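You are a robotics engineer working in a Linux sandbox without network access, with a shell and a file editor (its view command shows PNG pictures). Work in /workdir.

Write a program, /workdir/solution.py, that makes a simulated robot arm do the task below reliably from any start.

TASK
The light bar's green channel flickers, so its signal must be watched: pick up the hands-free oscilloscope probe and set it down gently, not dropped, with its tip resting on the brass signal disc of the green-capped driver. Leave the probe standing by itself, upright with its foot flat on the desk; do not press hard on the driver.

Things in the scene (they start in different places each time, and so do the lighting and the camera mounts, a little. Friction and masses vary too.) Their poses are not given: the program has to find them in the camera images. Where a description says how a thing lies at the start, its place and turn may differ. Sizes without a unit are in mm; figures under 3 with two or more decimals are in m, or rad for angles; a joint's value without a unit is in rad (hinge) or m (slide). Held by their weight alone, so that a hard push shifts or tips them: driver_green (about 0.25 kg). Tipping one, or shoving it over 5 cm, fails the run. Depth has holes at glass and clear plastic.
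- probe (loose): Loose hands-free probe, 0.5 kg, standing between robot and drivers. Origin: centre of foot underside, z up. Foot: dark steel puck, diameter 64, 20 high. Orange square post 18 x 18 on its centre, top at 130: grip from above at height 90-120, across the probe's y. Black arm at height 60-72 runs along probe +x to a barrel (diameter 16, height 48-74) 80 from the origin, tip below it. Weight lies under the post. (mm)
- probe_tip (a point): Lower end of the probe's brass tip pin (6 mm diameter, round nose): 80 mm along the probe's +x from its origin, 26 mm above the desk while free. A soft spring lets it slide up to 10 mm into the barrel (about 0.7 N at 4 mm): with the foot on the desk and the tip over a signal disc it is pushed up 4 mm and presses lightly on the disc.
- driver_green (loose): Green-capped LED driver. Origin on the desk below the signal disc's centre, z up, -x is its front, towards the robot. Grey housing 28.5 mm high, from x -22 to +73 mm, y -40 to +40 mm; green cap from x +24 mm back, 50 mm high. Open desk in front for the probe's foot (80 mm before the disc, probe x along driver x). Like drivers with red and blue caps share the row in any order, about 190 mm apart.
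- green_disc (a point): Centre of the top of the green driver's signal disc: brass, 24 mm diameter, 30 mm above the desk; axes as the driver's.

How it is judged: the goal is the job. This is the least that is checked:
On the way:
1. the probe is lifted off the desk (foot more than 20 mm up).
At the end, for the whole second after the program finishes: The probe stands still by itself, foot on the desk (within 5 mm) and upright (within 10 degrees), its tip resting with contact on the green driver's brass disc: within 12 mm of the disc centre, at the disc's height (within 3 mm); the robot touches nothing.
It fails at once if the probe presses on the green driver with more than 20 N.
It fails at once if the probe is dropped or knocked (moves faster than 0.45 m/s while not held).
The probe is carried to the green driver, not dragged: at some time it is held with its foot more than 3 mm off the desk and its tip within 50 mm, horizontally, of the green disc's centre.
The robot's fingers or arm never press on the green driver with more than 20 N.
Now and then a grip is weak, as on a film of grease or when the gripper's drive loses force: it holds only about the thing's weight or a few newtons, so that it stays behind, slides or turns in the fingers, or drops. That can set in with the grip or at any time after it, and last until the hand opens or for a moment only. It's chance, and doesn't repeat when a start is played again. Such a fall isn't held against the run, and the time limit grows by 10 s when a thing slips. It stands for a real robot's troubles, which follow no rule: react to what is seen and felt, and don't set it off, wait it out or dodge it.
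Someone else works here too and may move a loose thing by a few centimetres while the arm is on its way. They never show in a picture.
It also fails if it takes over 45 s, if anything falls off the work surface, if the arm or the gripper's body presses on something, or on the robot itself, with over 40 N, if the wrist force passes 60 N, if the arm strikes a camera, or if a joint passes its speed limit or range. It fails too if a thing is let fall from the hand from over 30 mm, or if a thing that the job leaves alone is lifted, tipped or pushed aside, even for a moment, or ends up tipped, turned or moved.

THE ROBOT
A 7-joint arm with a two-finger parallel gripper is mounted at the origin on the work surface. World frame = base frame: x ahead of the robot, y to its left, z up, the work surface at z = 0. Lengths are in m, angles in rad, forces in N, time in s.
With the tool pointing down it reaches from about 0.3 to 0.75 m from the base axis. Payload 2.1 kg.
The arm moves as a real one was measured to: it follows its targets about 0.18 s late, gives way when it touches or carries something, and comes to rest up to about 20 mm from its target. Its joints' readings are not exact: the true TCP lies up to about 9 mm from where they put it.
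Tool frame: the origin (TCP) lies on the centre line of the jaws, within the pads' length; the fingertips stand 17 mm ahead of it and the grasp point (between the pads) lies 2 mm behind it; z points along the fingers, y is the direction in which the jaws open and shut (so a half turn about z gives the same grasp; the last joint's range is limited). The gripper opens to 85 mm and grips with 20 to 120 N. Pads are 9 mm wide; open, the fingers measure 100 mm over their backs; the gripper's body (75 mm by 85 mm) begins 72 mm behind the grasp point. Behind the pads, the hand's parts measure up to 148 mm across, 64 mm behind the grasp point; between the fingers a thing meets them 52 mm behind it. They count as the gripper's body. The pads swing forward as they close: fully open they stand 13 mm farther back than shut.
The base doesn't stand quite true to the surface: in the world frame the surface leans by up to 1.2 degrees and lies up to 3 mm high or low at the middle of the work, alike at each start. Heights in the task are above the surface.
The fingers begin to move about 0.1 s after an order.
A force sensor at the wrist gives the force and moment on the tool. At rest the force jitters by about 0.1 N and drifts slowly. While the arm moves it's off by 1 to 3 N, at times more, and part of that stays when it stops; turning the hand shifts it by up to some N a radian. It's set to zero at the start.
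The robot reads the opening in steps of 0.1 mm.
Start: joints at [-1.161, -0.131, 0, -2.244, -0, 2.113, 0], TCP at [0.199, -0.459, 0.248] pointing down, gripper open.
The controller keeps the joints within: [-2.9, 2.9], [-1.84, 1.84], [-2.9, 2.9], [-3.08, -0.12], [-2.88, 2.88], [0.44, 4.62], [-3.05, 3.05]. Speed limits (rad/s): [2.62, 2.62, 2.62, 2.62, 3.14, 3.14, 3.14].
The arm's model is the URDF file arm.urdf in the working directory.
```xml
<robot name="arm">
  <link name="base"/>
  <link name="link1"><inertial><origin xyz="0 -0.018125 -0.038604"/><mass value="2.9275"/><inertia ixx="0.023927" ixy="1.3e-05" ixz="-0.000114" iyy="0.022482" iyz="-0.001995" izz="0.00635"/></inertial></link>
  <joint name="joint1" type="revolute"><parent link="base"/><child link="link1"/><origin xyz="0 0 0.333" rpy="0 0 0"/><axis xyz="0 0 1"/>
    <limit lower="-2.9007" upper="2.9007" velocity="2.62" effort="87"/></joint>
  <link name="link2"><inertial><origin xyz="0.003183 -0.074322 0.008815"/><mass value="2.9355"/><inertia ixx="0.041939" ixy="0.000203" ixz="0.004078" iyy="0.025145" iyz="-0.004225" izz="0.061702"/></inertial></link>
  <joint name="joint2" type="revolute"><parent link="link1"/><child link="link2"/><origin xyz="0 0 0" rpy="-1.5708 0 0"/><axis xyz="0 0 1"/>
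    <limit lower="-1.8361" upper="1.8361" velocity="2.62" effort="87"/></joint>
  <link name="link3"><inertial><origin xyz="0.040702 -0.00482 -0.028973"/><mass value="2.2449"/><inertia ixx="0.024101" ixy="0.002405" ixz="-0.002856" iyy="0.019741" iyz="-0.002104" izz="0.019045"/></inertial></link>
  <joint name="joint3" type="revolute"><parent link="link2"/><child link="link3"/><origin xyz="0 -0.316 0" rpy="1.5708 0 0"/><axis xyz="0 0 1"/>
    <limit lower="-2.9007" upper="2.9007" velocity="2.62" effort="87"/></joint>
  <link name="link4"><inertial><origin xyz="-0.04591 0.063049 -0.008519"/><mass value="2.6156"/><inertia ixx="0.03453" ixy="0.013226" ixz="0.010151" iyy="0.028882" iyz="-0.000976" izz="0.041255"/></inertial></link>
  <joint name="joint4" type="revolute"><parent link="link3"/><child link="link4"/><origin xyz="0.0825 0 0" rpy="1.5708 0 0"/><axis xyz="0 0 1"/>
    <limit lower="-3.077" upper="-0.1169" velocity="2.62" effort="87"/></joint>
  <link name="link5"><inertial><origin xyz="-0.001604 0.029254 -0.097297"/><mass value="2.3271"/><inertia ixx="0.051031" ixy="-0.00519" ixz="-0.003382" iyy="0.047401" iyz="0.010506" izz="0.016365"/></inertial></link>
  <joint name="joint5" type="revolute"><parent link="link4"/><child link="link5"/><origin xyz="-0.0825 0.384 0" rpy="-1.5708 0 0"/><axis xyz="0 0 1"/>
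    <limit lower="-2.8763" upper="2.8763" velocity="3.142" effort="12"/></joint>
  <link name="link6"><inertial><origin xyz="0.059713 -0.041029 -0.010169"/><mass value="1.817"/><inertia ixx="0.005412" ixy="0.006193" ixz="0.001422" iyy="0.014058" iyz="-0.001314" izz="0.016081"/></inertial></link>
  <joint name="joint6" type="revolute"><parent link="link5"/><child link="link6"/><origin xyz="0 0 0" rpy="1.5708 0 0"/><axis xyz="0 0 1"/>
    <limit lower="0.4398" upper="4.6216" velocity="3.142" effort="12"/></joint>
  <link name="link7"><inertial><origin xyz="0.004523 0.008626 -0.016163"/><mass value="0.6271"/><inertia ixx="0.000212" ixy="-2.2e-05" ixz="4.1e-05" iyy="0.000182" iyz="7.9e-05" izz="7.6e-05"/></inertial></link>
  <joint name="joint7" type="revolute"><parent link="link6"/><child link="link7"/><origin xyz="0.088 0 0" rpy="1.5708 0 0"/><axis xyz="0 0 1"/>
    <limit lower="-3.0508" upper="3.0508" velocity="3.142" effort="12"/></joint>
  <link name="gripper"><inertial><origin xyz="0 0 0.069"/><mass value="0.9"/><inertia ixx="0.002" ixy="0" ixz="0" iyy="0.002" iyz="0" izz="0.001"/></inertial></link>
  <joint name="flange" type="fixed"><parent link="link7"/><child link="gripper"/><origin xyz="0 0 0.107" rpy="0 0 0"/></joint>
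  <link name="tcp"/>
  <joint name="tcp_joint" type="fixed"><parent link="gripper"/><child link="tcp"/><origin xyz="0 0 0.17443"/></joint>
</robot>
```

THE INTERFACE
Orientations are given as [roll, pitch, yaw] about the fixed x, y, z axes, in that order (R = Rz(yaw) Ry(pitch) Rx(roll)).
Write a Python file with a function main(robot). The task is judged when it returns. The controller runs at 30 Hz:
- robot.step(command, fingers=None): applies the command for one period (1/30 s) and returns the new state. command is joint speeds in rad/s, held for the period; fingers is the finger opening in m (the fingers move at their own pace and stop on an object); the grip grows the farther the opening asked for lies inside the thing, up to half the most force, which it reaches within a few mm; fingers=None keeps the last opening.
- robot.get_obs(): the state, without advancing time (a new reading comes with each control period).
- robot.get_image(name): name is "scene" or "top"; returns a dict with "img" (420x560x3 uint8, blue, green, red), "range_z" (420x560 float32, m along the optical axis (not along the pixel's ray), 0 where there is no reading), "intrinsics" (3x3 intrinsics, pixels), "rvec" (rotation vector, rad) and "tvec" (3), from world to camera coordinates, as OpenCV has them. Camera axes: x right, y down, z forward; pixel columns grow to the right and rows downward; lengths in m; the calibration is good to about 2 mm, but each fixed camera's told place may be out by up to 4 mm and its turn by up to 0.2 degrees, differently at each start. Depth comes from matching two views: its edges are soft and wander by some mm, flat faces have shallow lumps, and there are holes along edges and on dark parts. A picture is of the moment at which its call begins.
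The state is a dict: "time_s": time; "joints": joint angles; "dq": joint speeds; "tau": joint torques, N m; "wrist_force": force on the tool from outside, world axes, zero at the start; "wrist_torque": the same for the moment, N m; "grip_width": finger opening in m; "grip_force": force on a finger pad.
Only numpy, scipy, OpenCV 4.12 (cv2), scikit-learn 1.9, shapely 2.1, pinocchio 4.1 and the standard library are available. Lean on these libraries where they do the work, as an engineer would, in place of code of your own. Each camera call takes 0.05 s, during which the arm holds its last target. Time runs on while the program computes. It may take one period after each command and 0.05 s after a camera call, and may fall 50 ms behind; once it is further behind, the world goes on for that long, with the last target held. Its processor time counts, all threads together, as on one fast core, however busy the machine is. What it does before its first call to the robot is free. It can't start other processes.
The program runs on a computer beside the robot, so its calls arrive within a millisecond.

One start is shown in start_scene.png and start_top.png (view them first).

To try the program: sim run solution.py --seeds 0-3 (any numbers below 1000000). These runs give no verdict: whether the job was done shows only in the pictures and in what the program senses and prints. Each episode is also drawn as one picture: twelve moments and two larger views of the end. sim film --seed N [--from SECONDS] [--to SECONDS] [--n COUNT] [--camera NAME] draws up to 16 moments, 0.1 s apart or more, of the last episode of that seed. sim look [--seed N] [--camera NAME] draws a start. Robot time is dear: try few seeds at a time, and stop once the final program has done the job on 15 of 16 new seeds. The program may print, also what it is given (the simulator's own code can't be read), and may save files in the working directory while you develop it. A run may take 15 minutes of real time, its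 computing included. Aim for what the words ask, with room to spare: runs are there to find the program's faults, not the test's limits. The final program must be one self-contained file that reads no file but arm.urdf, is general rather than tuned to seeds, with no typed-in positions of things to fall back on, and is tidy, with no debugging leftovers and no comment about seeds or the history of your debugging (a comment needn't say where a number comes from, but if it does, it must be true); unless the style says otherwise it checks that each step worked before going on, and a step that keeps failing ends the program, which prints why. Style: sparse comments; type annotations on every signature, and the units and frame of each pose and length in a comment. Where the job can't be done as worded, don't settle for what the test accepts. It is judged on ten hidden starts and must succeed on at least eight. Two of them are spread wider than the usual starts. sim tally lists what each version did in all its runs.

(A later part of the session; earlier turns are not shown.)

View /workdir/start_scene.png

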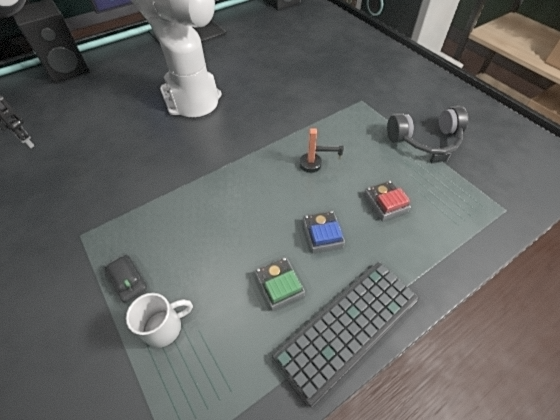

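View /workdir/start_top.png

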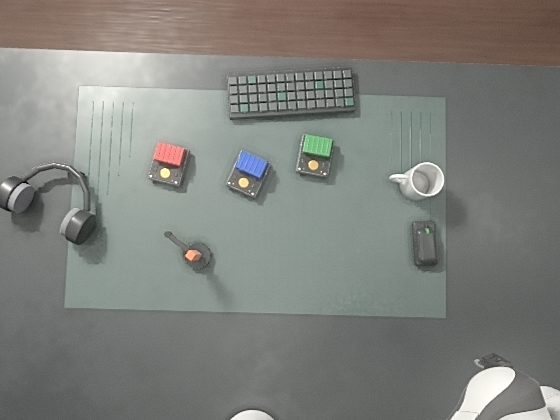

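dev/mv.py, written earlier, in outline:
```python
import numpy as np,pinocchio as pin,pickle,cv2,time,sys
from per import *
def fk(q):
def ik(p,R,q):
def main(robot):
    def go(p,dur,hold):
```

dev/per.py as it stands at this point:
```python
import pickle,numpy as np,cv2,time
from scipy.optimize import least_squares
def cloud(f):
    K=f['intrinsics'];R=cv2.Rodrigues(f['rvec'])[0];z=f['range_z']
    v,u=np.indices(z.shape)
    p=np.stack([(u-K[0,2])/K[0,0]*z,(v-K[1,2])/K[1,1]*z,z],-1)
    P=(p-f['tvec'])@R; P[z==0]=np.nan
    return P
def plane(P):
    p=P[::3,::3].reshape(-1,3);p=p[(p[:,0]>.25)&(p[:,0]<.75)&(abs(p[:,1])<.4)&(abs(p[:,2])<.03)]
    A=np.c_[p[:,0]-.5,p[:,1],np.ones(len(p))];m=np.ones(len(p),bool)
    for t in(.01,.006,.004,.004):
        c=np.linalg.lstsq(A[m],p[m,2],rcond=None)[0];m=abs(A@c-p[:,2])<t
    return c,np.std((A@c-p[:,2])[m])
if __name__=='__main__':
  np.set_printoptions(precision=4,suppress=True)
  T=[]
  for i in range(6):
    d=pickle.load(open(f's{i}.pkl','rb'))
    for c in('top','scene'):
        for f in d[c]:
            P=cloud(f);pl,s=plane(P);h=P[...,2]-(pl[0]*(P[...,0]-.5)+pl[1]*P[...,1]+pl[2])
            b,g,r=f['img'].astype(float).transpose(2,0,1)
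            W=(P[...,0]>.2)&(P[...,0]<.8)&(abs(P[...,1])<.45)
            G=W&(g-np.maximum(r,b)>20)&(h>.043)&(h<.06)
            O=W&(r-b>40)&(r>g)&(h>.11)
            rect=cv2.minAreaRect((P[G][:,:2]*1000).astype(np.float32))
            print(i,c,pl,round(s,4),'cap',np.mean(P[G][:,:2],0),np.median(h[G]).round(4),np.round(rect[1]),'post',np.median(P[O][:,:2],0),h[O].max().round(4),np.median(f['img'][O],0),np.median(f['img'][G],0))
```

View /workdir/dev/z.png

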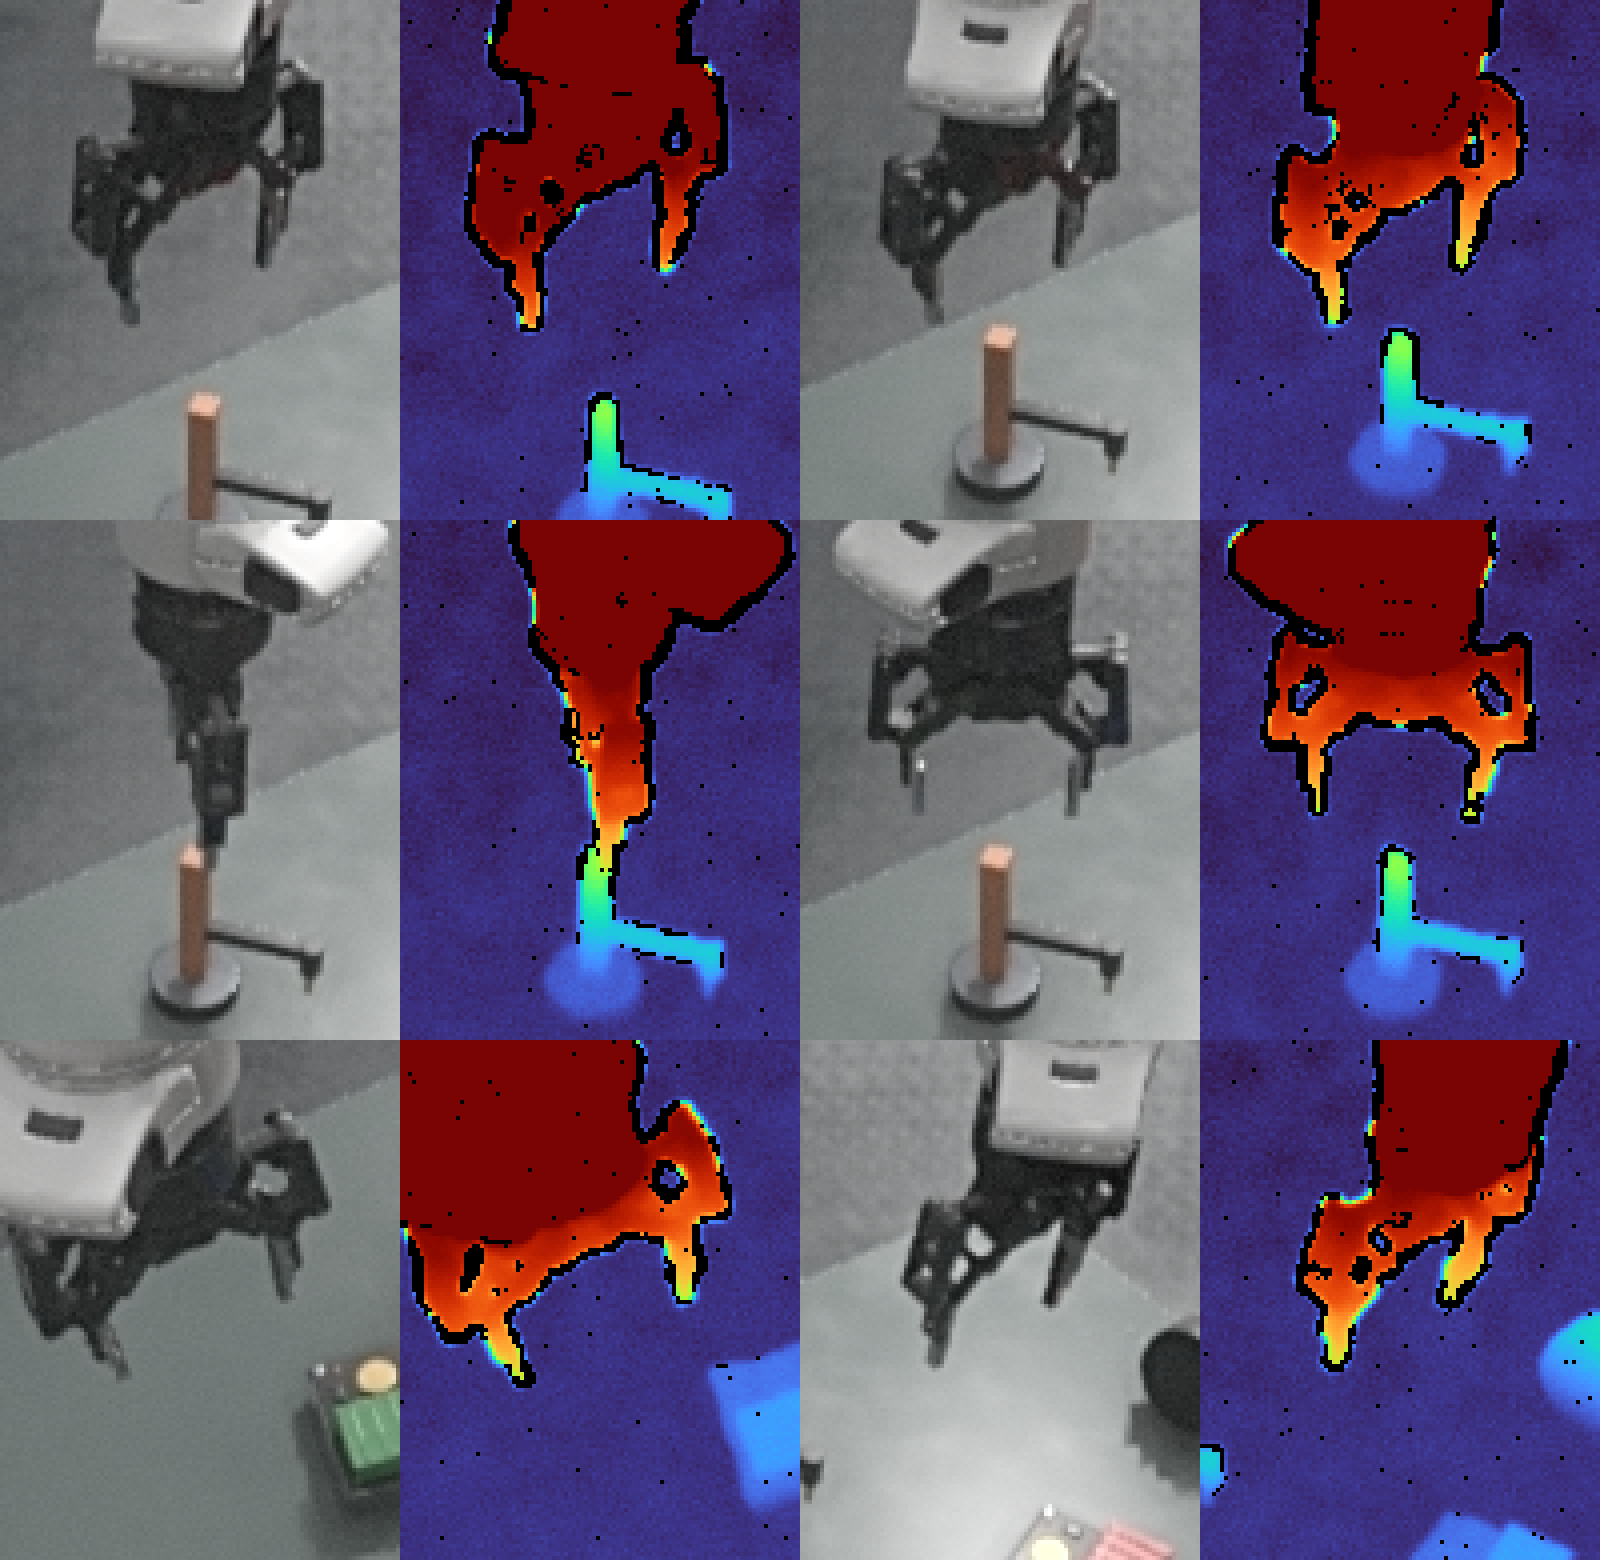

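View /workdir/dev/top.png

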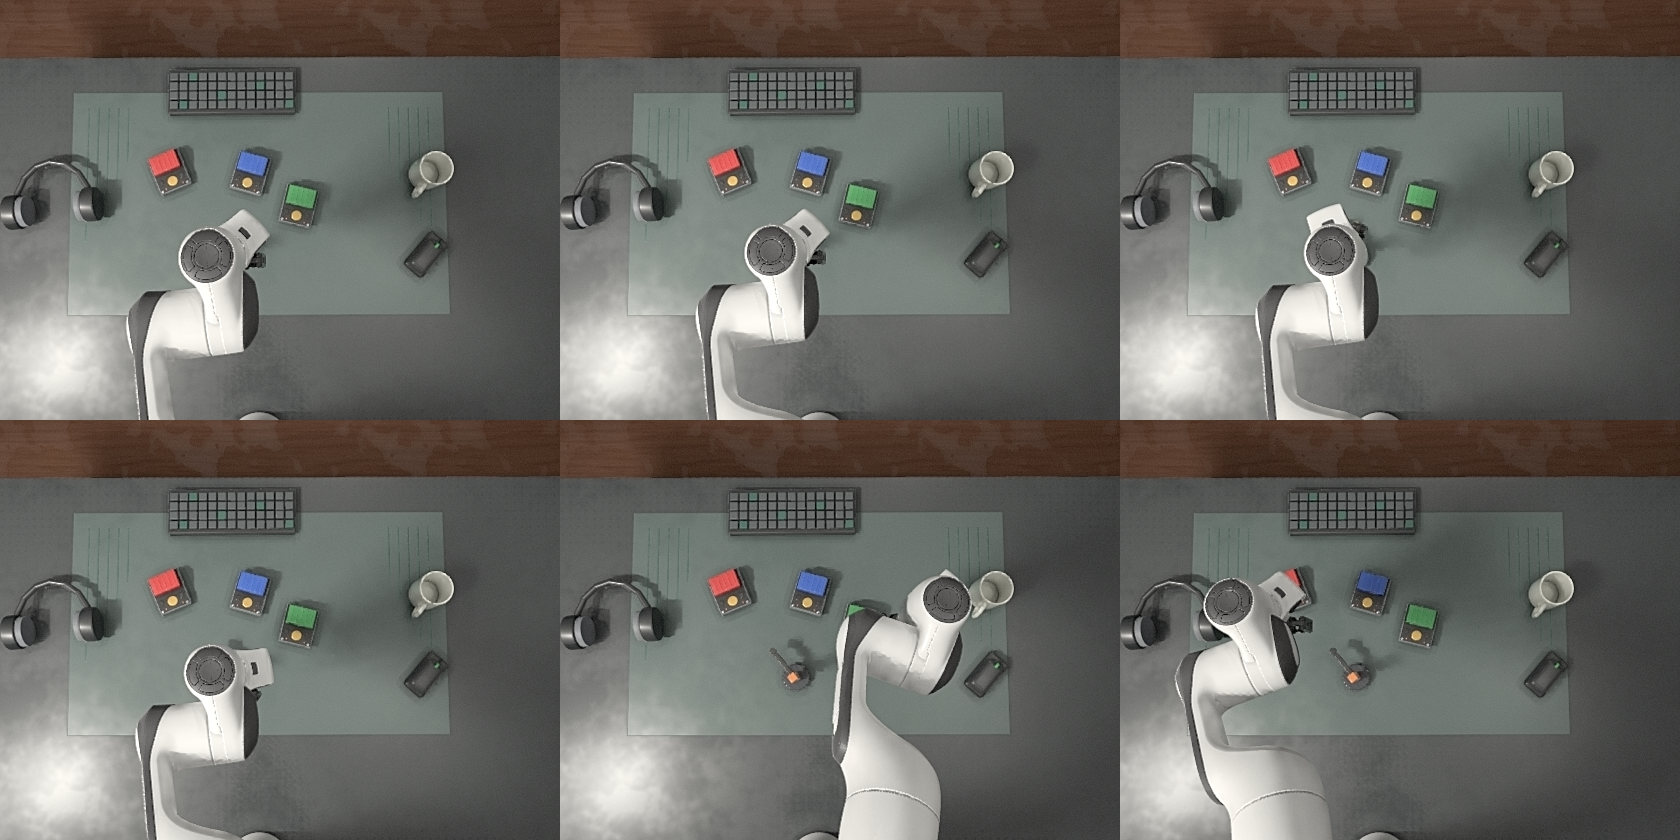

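```bash
cd /workdir/dev; cat > b.py <<'E'
from mv import *
np.set_printoptions(precision=4,suppress=True,linewidth=200)
log,ims=pickle.load(open('m_52.pkl','rb'))
S=4
A=np.full((640,2*720+400,3),255,np.uint8)
cols=[(255,0,0),(0,160,0),(0,0,255),(200,0,200),(0,160,200),(0,0,0)]
k=0
for n,f,o in ims[2:]:
    if n!='scene':continue
    T=fk(o['joints']);P=cloud(f);ok=cv2.erode((f['range_z']>0).astype(np.uint8),np.ones((2,2)))>0
    p=(P[f['range_z']>0]-T.translation)@T.rotation*1000
    p=p[(abs(p[:,0])<50)&(abs(p[:,1])<90)&(p[:,2]>-135)&(p[:,2]<20)]
    c=cols[k//2];k+=1
    for x,y,z in p:
        cv2.circle(A,(int(360+y*S),int((z+135)*S)),1,c,-1);cv2.circle(A,(int(920+x*S),int((z+135)*S)),1,c,-1)
        if z>-35:cv2.circle(A,(int(1480+y*S),int(120+x*S)),1,c,-1)
        elif z>-75:cv2.circle(A,(int(1480+y*S),int(420+x*S)),1,c,-1)
for z in range(-120,21,20):cv2.line(A,(0,(z+135)*S),(1120,(z+135)*S),(190,)*3);cv2.putText(A,str(z),(0,(z+135)*S),0,.5,(0,0,0))
for y in range(-80,81,20):cv2.line(A,(360+y*S,0),(360+y*S,640),(190,)*3);cv2.line(A,(1480+y*S,0),(1480+y*S,640),(190,)*3)
for y in range(-40,41,20):cv2.line(A,(920+y*S,0),(920+y*S,640),(190,)*3)
for y in (120,420):cv2.line(A,(1120,y),(1840,y),(190,)*3)
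cv2.imwrite('z.png',A)
# joint model
Q=np.array([o['joints'] for o,_,_ in log]);U=np.array([u for _,u,_ in log]);V=np.array([o['dq'] for o,_,_ in log])
for j in(0,1,3,5,6):
    m=abs(V[:,j])>.03;a=np.gradient(V[:,j])*30
    X=np.c_[V[m,j],np.sign(V[m,j]),np.ones(m.sum()),a[m]];c=np.linalg.lstsq(X,(U-Q)[m,j],rcond=None)[0];print(j,c,np.std(X@c-(U-Q)[m,j]))
E
python3 b.py
```

View /workdir/dev/z.png

```text
0 [ 0.1649  0.0071 -0.0028  0.014 ] 0.0027746866470585558
1 [ 0.2145  0.0216 -0.0124  0.0265] 0.007601102632316535
3 [0.2316 0.02   0.0009 0.0222] 0.007720384131688046
5 [ 0.1779  0.0206 -0.0121  0.0172] 0.0064663595558981405
6 [ 0.1837  0.0172 -0.0044  0.0116] 0.00654953534067929
```

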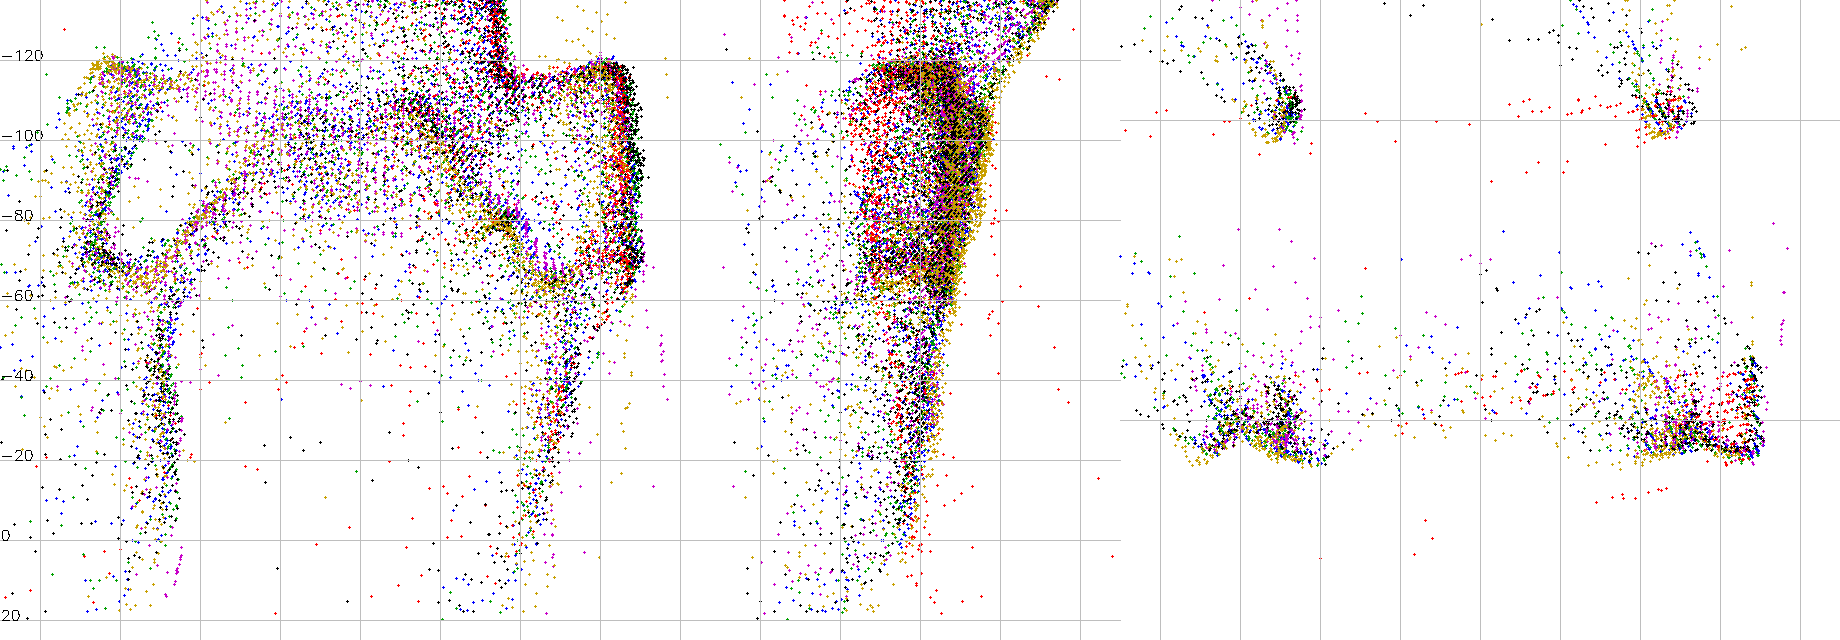

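```bash
cd /workdir/dev; cat > b2.py <<'E'
from mv import *
log,ims=pickle.load(open('m_52.pkl','rb'))
S=3
A=np.full((900,1800,3),255,np.uint8)
cols=[(255,0,0),(0,160,0),(0,0,255),(200,0,200),(0,160,200),(0,0,0)]
k=0
for n,f,o in ims[2:]:
    if n!='scene':continue
    T=fk(o['joints']);P=cloud(f);ok=cv2.erode((f['range_z']>0).astype(np.uint8),np.ones((3,3)))>0
    p=(P[ok]-T.translation)@T.rotation*1000
    p=p[(abs(p[:,0])<95)&(abs(p[:,1])<95)&(p[:,2]>-340)&(p[:,2]<-100)]
    c=cols[k//2];k+=1
    for x,y,z in p:
        cv2.circle(A,(int(np.hypot(x,y)*S),int((z+340)*S)),1,c,-1)
        b=int((-z-120)//20)
        if 0<=b<8 and abs(x)<58 and abs(y)<58:cv2.circle(A,(int(550+350*(b%4)+y*S),int(200+400*(b//4)+x*S)),1,c,-1)
for b in range(8):
    c=(550+350*(b%4),200+400*(b//4));cv2.circle(A,c,40*S,(150,)*3);cv2.circle(A,c,3,(0,)*3);cv2.putText(A,str(-120-20*b),c,0,.6,(0,0,0))
for z in range(-340,-99,20):cv2.line(A,(0,(z+340)*S),(330,(z+340)*S),(190,)*3);cv2.putText(A,str(z),(0,(z+340)*S),0,.5,(0,0,0))
for r in range(0,100,10):cv2.line(A,(r*S,0),(r*S,720),(190,)*3)
cv2.imwrite('z.png',A)
cv2.imwrite('scene.png',np.vstack([np.hstack([f['img'] for n,f,o in ims[2:] if n=='scene'][::2][i:i+3]) for i in(0,3)]))
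E
python3 b2.py
```

View /workdir/dev/z.png

View /workdir/dev/scene.png

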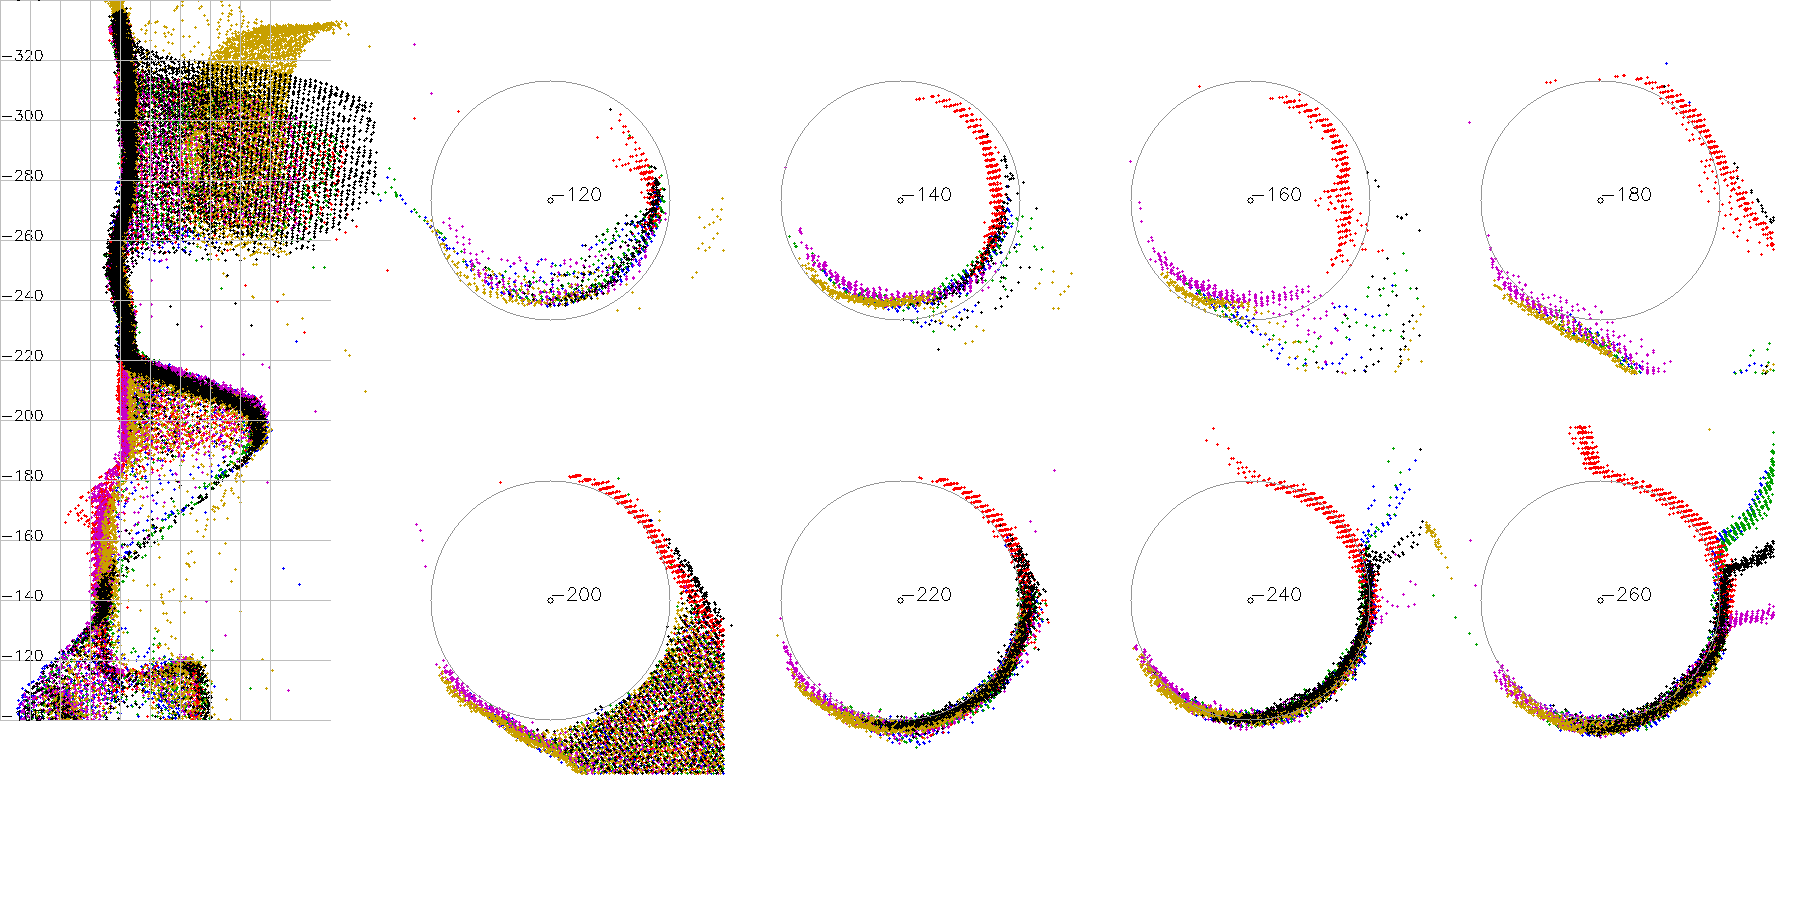

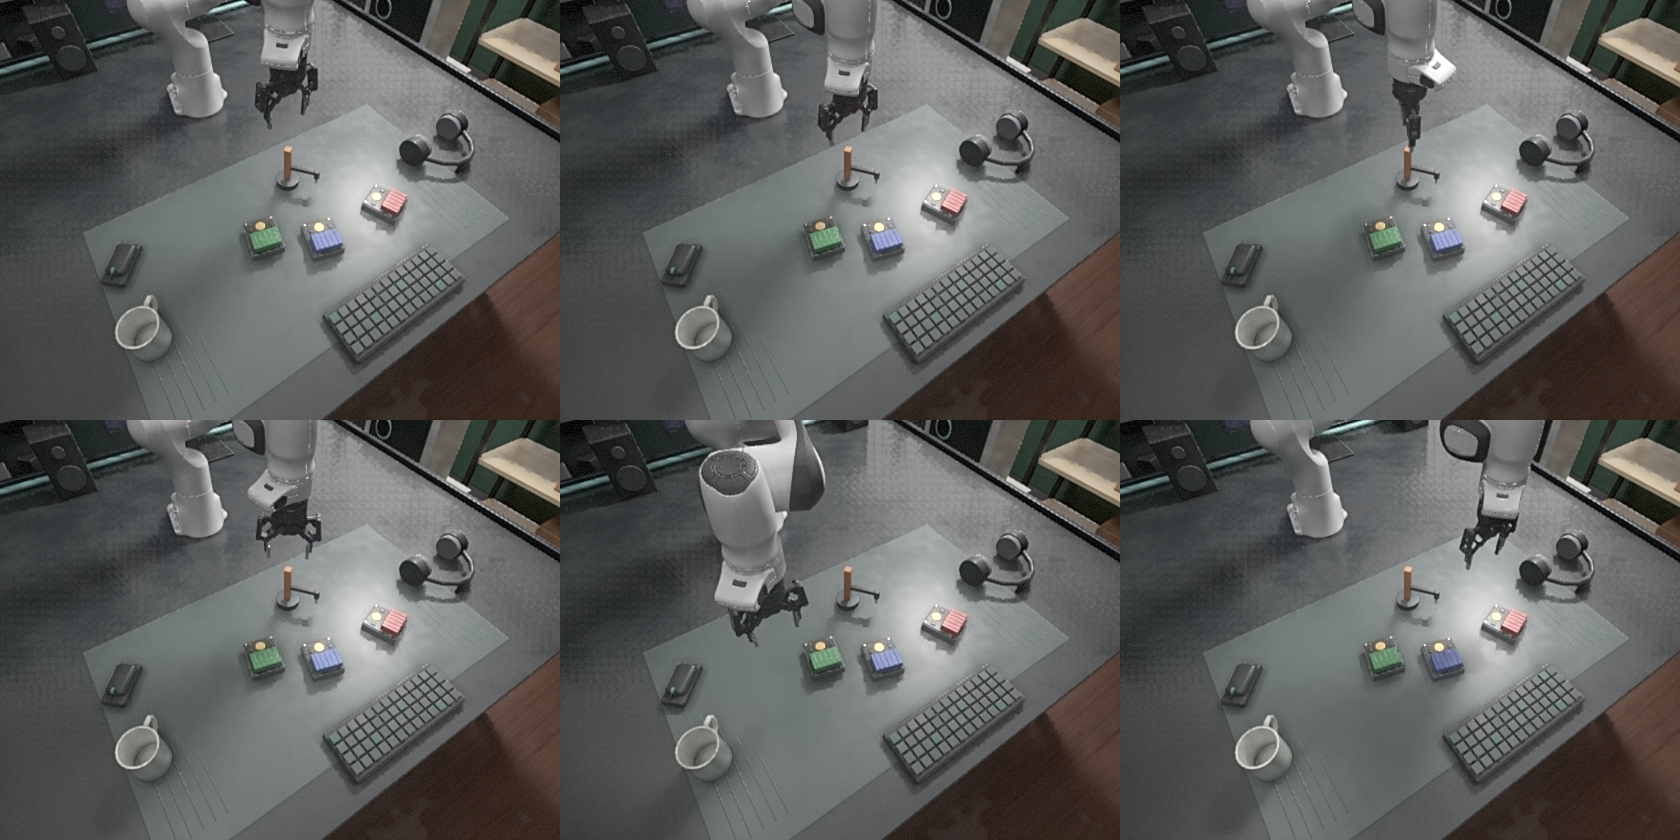

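```bash
cd /workdir/dev; cat > vis.py <<'E'
from __future__ import annotations
from dataclasses import dataclass
import cv2
import numpy as np
from scipy.optimize import least_squares, minimize
from scipy.ndimage import map_coordinates
from scipy.spatial.transform import Rotation
Array=np.ndarray
def heading(a): return np.array([np.cos(a),np.sin(a),0.])
def rot_z(a): return Rotation.from_euler('z',a).as_matrix()
class View:
    def __init__(s,f,R=None,c=None):
        s.K=f['intrinsics'];s.R=cv2.Rodrigues(f['rvec'])[0].T if R is None else R;s.c=-s.R@f['tvec'] if c is None else c
        z=f['range_z'];v,u=np.indices(z.shape);K=s.K
        s.P=np.stack([(u-K[0,2])/K[0,0]*z,(v-K[1,2])/K[1,1]*z,z],-1)@s.R.T+s.c;s.P[z==0]=np.nan
        s.img=f['img'].astype(np.float32)
    def proj(s,p):
        q=(p-s.c)@s.R@s.K.T;return q[...,:2]/q[...,2:]
    def ortho(s,c,half):
        g=np.arange(-half,half+1)*.001
        p=np.stack([*np.meshgrid(g,g),np.zeros((len(g),)*2)],-1)+c
        return cv2.remap(s.img,s.proj(p).astype(np.float32),None,cv2.INTER_LINEAR)
def level(f):
    from per import plane
    v=View(f);pl,_=plane(v.P);n=np.array([-pl[0],-pl[1],1]);Q=Rotation.align_vectors([[0,0,1]],[n])[0].as_matrix()
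    o=np.array([.5,0,pl[2]]);return Q@v.R,Q@(v.c-o)+[.5,0,0]
def driver(v):
    b,g,r=v.img.transpose(2,0,1);P=v.P
    m=(g-np.maximum(r,b)>.1*g)&(abs(P[...,2]-.049)<.011)&(P[...,0]>.3)&(P[...,0]<.9)
    n,l,st,_=cv2.connectedComponentsWithStats(m.astype(np.uint8));k=1+st[1:,4].argmax();c=P[l==k].mean(0)
    c[2]=.03;I=v.ortho(c,80);F=I[...,2]-.5*I[...,0]
    t=np.clip(12.5-np.hypot(*np.mgrid[-16:17,-16:17]),0,1).astype(np.float32)
    s=cv2.matchTemplate(F,t-t.mean(),cv2.TM_CCORR)/((t-t.mean())**2).sum();ncc=cv2.matchTemplate(F,t,cv2.TM_CCOEFF_NORMED)
    rr=np.hypot(*np.mgrid[-64:65,-64:65]);s[abs(rr-46)>10]=0
    i,j=np.unravel_index(s.argmax(),s.shape);d=c+np.array([j-64,i-64,0])*.001
    return d,np.arctan2(*(c-d)[1::-1]),np.linalg.norm(c-d),s.max(),ncc[i,j]
def box(p,c,h):
    q=abs(p-c)-h;return np.linalg.norm(np.maximum(q,0),axis=1)+np.minimum(q.max(1),0)
def cyl(p,x,r,z0,z1):
    q=np.c_[np.hypot(p[:,0]-x,p[:,1])-r,abs(p[:,2]-(z0+z1)/2)-(z1-z0)/2];return np.linalg.norm(np.maximum(q,0),axis=1)+np.minimum(q.max(1),0)
def sdf(p):
    return np.min([cyl(p,0,.032,0,.02),box(p,[0,0,.07],[.009,.009,.06]),box(p,[.04,0,.066],[.04,.005,.006]),cyl(p,.08,.008,.048,.074)],0)
def probe(v):
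    b,g,r=v.img.transpose(2,0,1);P=v.P
    m=(r-b>.2*r)&(r>g)&(g>b)&(P[...,2]>.075)&(P[...,2]<.16)&(P[...,0]>.2)&(P[...,0]<.8)&(abs(P[...,1])<.45)
    c=np.median(P[m],0);c[2]=0
    p=P[np.hypot(P[...,0]-c[0],P[...,1]-c[1])<.1]-c;rad=np.hypot(p[:,0],p[:,1])
    a=p[(rad>.03)&(p[:,2]>.057)&(p[:,2]<.08)];an=np.arctan2(a[:,1],a[:,0]);yaw=np.median(an)
    q=p[(p[:,2]>.012)&(sdf(p@rot_z(yaw))<.012)]
    x=least_squares(lambda x:sdf((q-x[:3])@rot_z(x[3])),[0,0,0,yaw],loss='cauchy',f_scale=.002,x_scale=[1,1,1,15]).x
    x[:3]+=c;return x
def contour(x,cam):
    # points on edges + tangents, probe frame
    e=(cam-x[:3])@rot_z(x[3]);az=np.arctan2(e[1],e[0]);L=[]
    def seg(a,b,n):
        a,b=np.array(a,float),np.array(b,float);L.append(np.c_[np.linspace(a,b,n),np.tile((b-a)/np.linalg.norm(b-a),(n,1))])
    def arc(cx,r,z,a0,a1,n):
        a=np.linspace(a0,a1,n);L.append(np.c_[cx+r*np.cos(a),r*np.sin(a),z+0*a,-np.sin(a),np.cos(a),0*a])
    arc(0,.032,.02,az-2.6,az+2.6,50);arc(0,.032,0,az-1.4,az+1.4,30)
    C=np.array([[1,1],[1,-1],[-1,-1],[-1,1]])*.009;lat=C@[-np.sin(az),np.cos(az)]
    for k in(lat.argmin(),lat.argmax()):seg([*C[k],.024],[*C[k],.126],30)
    for k in range(4):seg([*C[k],.13],[*C[k-1],.13],6)
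    s=np.sign(e[1])
    seg([.015,-s*.005,.072],[.07,-s*.005,.072],18)
    low=abs(e[1])>.005;seg([.015,s*.005,.06],[.07,s*.005,.06],18)
    arc(.08,.008,.074,az+1.5,az+4.8,6);arc(.08,.008,.048,az-1.5,az+1.5,6)
    for t in(-1,1):
        c=[.08-t*.008*np.sin(az),t*.008*np.cos(az)];seg([*c,.05],[*c,.072],5)
    return np.vstack(L)
def refine(v,x):
    L=contour(x,v.c);I=cv2.GaussianBlur(np.log(v.img+20),None,.7);G=np.dstack([cv2.Sobel(I,-1,1,0),cv2.Sobel(I,-1,0,1)])/8
    W=L[:,:3]@rot_z(x[3]).T+x[:3];t=v.proj(W+.001*L[:,3:]@rot_z(x[3]).T)-v.proj(W);t/=np.linalg.norm(t,axis=1)[:,None]
    def f(d):
        u=v.proj(L[:,:3]@rot_z(x[3]+d[2]/80).T+[x[0]+d[0]/1000,x[1]+d[1]/1000,0])
        g=np.array([map_coordinates(G[...,k],u.T[::-1],order=1) for k in range(6)])
        return -np.sqrt(np.linalg.norm(g[:3]*t[:,1]-g[3:]*t[:,0],axis=0)+.01).mean()
    d=minimize(f,np.zeros(3),method='Nelder-Mead',options=dict(initial_simplex=np.r_[np.zeros((1,3)),np.eye(3)*2],xatol=.1,fatol=1e-3)).x
    return np.array([x[0]+d[0]/1000,x[1]+d[1]/1000,0,x[3]+d[2]/80])
if __name__=='__main__':
    import pickle,time
    np.set_printoptions(precision=1,suppress=True,linewidth=200);T=[]
    for i in range(6):
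        D=pickle.load(open(f's{i}.pkl','rb'))
        for c in('top','scene'):
            R,o=level(D[c][0])
            for f in D[c]:
                t0=time.time();v=View(f,R,o);d=driver(v);x=probe(v);t1=time.time();y=refine(v,x)
                print(i,c[:3],d[0][:2]*1000,np.array([np.degrees(d[1]),d[2]*1000,d[3],d[4]*100]),'depth',np.r_[(x[:2]-d[0][:2])*1000,x[2]*1000,np.degrees(x[3])],'edge',np.r_[(y[:2]-d[0][:2])*1000,np.degrees(y[3])],round(t1-t0,2),round(time.time()-t1,2))
            u=v.proj(y[:3]+[0,0,.06]).round().astype(int)-40;im=cv2.resize(f['img'][u[1]:u[1]+80,u[0]:u[0]+80],None,fx=5,fy=5,interpolation=cv2.INTER_CUBIC)
            for p in (v.proj(contour(y,v.c)[:,:3]@rot_z(y[3]).T+y[:3])-u+.5)*5-.5:cv2.circle(im,tuple(p.round().astype(int)),1,(0,255,0),-1)
            T.append(im)
    cv2.imwrite('z.png',np.vstack([np.hstack(T[i:i+4]) for i in(0,4,8)]))
E
python3 vis.py
```

View /workdir/dev/z.png

```text
0 top [546.2 -91. ] [-12.3  47.1  93.5  95.1] depth [-100.1  146.9   -2.2   40.7] edge [-101.4  149.5   36.7] 0.05 0.03
0 top [546.5 -91.3] [-14.   45.4  93.1  94.4] depth [-99.9 148.1  -2.3  39.2] edge [-101.8  149.8   36.6] 0.05 0.02
0 top [546.4 -90.6] [-14.9  46.6  93.4  94.8] depth [-99.4 146.8  -2.2  39.8] edge [-97.4 146.2  39.9] 0.05 0.02
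0 sce [539.6 -92.8] [-15.2  49.7  74.5  93.6] depth [-100.4  147.    -1.2   39.4] edge [-100.5  147.6   39.3] 0.04 0.02
0 sce [540.1 -92.6] [-15.2  49.7  74.6  94.2] depth [-101.2  147.    -0.8   38.9] edge [-101.   147.4   39.3] 0.04 0.01
0 sce [539.6 -92.7] [-15.2  49.7  74.6  93.7] depth [-100.8  146.9   -0.8   39.2] edge [-100.4  147.4   39.6] 0.05 0.01
1 top [686.1 109. ] [11.3 45.9 85.7 94.2] depth [-149.9 -158.9   -1.6  -58.9] edge [-150.4 -156.3  -59.4] 0.05 0.02
1 top [685.8 109.4] [11.3 45.9 85.7 94.7] depth [-148.3 -159.4   -1.7  -61.4] edge [-149.7 -156.8  -59.8] 0.06 0.02
1 top [686.1 109. ] [13.7 46.3 85.5 94.3] depth [-150.4 -159.9   -1.5  -56.9] edge [-152.4 -157.8  -55.7] 0.04 0.02
1 sce [690.2 102.2] [ 7.3 47.4 84.6 93.1] depth [-152.1 -157.3   -1.   -56.6] edge [-152.4 -156.5  -57.5] 0.05 0.02
1 sce [689.5 102.7] [ 5.9 48.3 84.4 93.9] depth [-151.5 -157.7   -1.1  -56.9] edge [-151.6 -157.1  -57.4] 0.04 0.02
1 sce [690.3 102.5] [ 7.1 48.4 84.4 92.9] depth [-152.7 -157.5   -1.4  -55.8] edge [-152.3 -156.9  -57.6] 0.05 0.02
2 top [710.   -6.8] [-11.3  45.9  92.6  94.4] depth [-268.9   70.9   -1.3   82.1] edge [-266.3   71.8   82.1] 0.04 0.02
2 top [710.4  -6.9] [-12.8  45.1  92.7  94.2] depth [-268.2   71.    -1.3   84.6] edge [-266.6   71.5   82.1] 0.04 0.02
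2 top [709.8  -7.8] [-12.8  45.1  92.5  94.5] depth [-267.7   72.2   -1.9   79.5] edge [-265.9   72.4   82.2] 0.05 0.02
2 sce [703.5  -5. ] [-14.   49.5  90.   94.1] depth [-266.4   74.    -1.9   83.6] edge [-266.6   72.4   81.8] 0.04 0.02
2 sce [704.3  -5.5] [-14.3  48.5  89.5  93.6] depth [-266.9   74.4   -2.    83.1] edge [-267.1   73.4   82.3] 0.04 0.02
2 sce [703.7  -4.8] [-15.5  48.8  90.2  94.1] depth [-266.5   74.3   -1.5   83.2] edge [-266.6   72.7   82.4] 0.04 0.02
3 top [700.7 159.5] [-1.3 45.  87.  94.1] depth [-212.3    9.2   -1.2  -24.6] edge [-212.6    8.6  -21.8] 0.04 0.02
3 top [699.9 159.7] [-1.3 45.  87.  95.4] depth [-211.1    7.1   -1.1  -22.3] edge [-212.     8.4  -21.4] 0.04 0.02
3 top [700.8 159.8] [ 0.  44.  87.  93.9] depth [-212.1    8.2   -1.7  -24.6] edge [-213.7    6.3  -24.7] 0.04 0.02
3 sce [699.2 162.9] [-2.4 48.  69.  93.3] depth [-212.6    9.    -1.1  -24.3] edge [-212.9    9.3  -26.4] 0.04 0.02
3 sce [699.7 163.6] [-3.7 47.1 69.  93.1] depth [-211.8    9.9   -0.2  -27.1] edge [-213.7    8.4  -26.4] 0.05 0.02
3 sce [700.  162.8] [-3.6 48.1 69.2 93.2] depth [-212.1   10.3   -0.8  -27.1] edge [-213.9    9.2  -26.4] 0.04 0.02
4 top [589.9  -9.9] [-12.8  45.1  88.2  95.3] depth [-199.9  250.2   -0.5   88.1] edge [-200.9  251.6   84.6] 0.05 0.02
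4 top [590.1 -10.2] [-11.6  44.9  88.2  95.2] depth [-200.4  252.5   -0.9   86.1] edge [-201.1  251.9   84.5] 0.04 0.02
4 top [590.2  -9.7] [-11.6  44.9  88.1  95. ] depth [-200.   251.7   -0.3   88.6] edge [-201.1  251.5   84.7] 0.05 0.02
4 sce [589.8  -9.4] [-15.2  49.7  58.9  93.1] depth [-200.3  251.4   -2.9   86. ] edge [-200.5  249.5   84.8] 0.04 0.02
4 sce [589.4  -8.9] [-14.9  50.7  58.7  92.4] depth [-199.5  251.7   -2.4   85.8] edge [-200.1  248.9   84.9] 0.04 0.02
4 sce [589.4  -9.2] [-14.9  50.7  58.9  92.9] depth [-200.   250.9   -2.7   86.2] edge [-200.3  249.3   84.8] 0.04 0.02
5 top [ 548.  -211.9] [-7.4 46.4 81.7 94.9] depth [-42.1 355.2  -1.2  -2.9] edge [-42.  354.   -4.4] 0.05 0.02
5 top [ 548.  -212.2] [-6.2 46.3 81.9 94.9] depth [-41.9 353.8  -0.9  -1.5] edge [-42.  354.5  -4.3] 0.06 0.02
5 top [ 548.1 -212.1] [-7.4 46.4 81.6 94.9] depth [-40.  354.   -0.7  -1.1] edge [-41.7 355.2  -5.1] 0.05 0.02
5 sce [ 549.7 -212.7] [-8.1 49.5 58.7 91.9] depth [-43.5 354.4  -1.6  -2.5] edge [-43.5 353.9  -3. ] 0.04 0.02
5 sce [ 549.5 -212.9] [-8.1 49.5 58.9 92.2] depth [-43.3 355.1  -1.5  -3.8] edge [-43.5 354.1  -3.1] 0.04 0.02
5 sce [ 549.2 -212.6] [-9.1 50.6 58.7 91.6] depth [-42.2 354.4  -1.9  -3.2] edge [-43.1 353.8  -3. ] 0.04 0.02
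```

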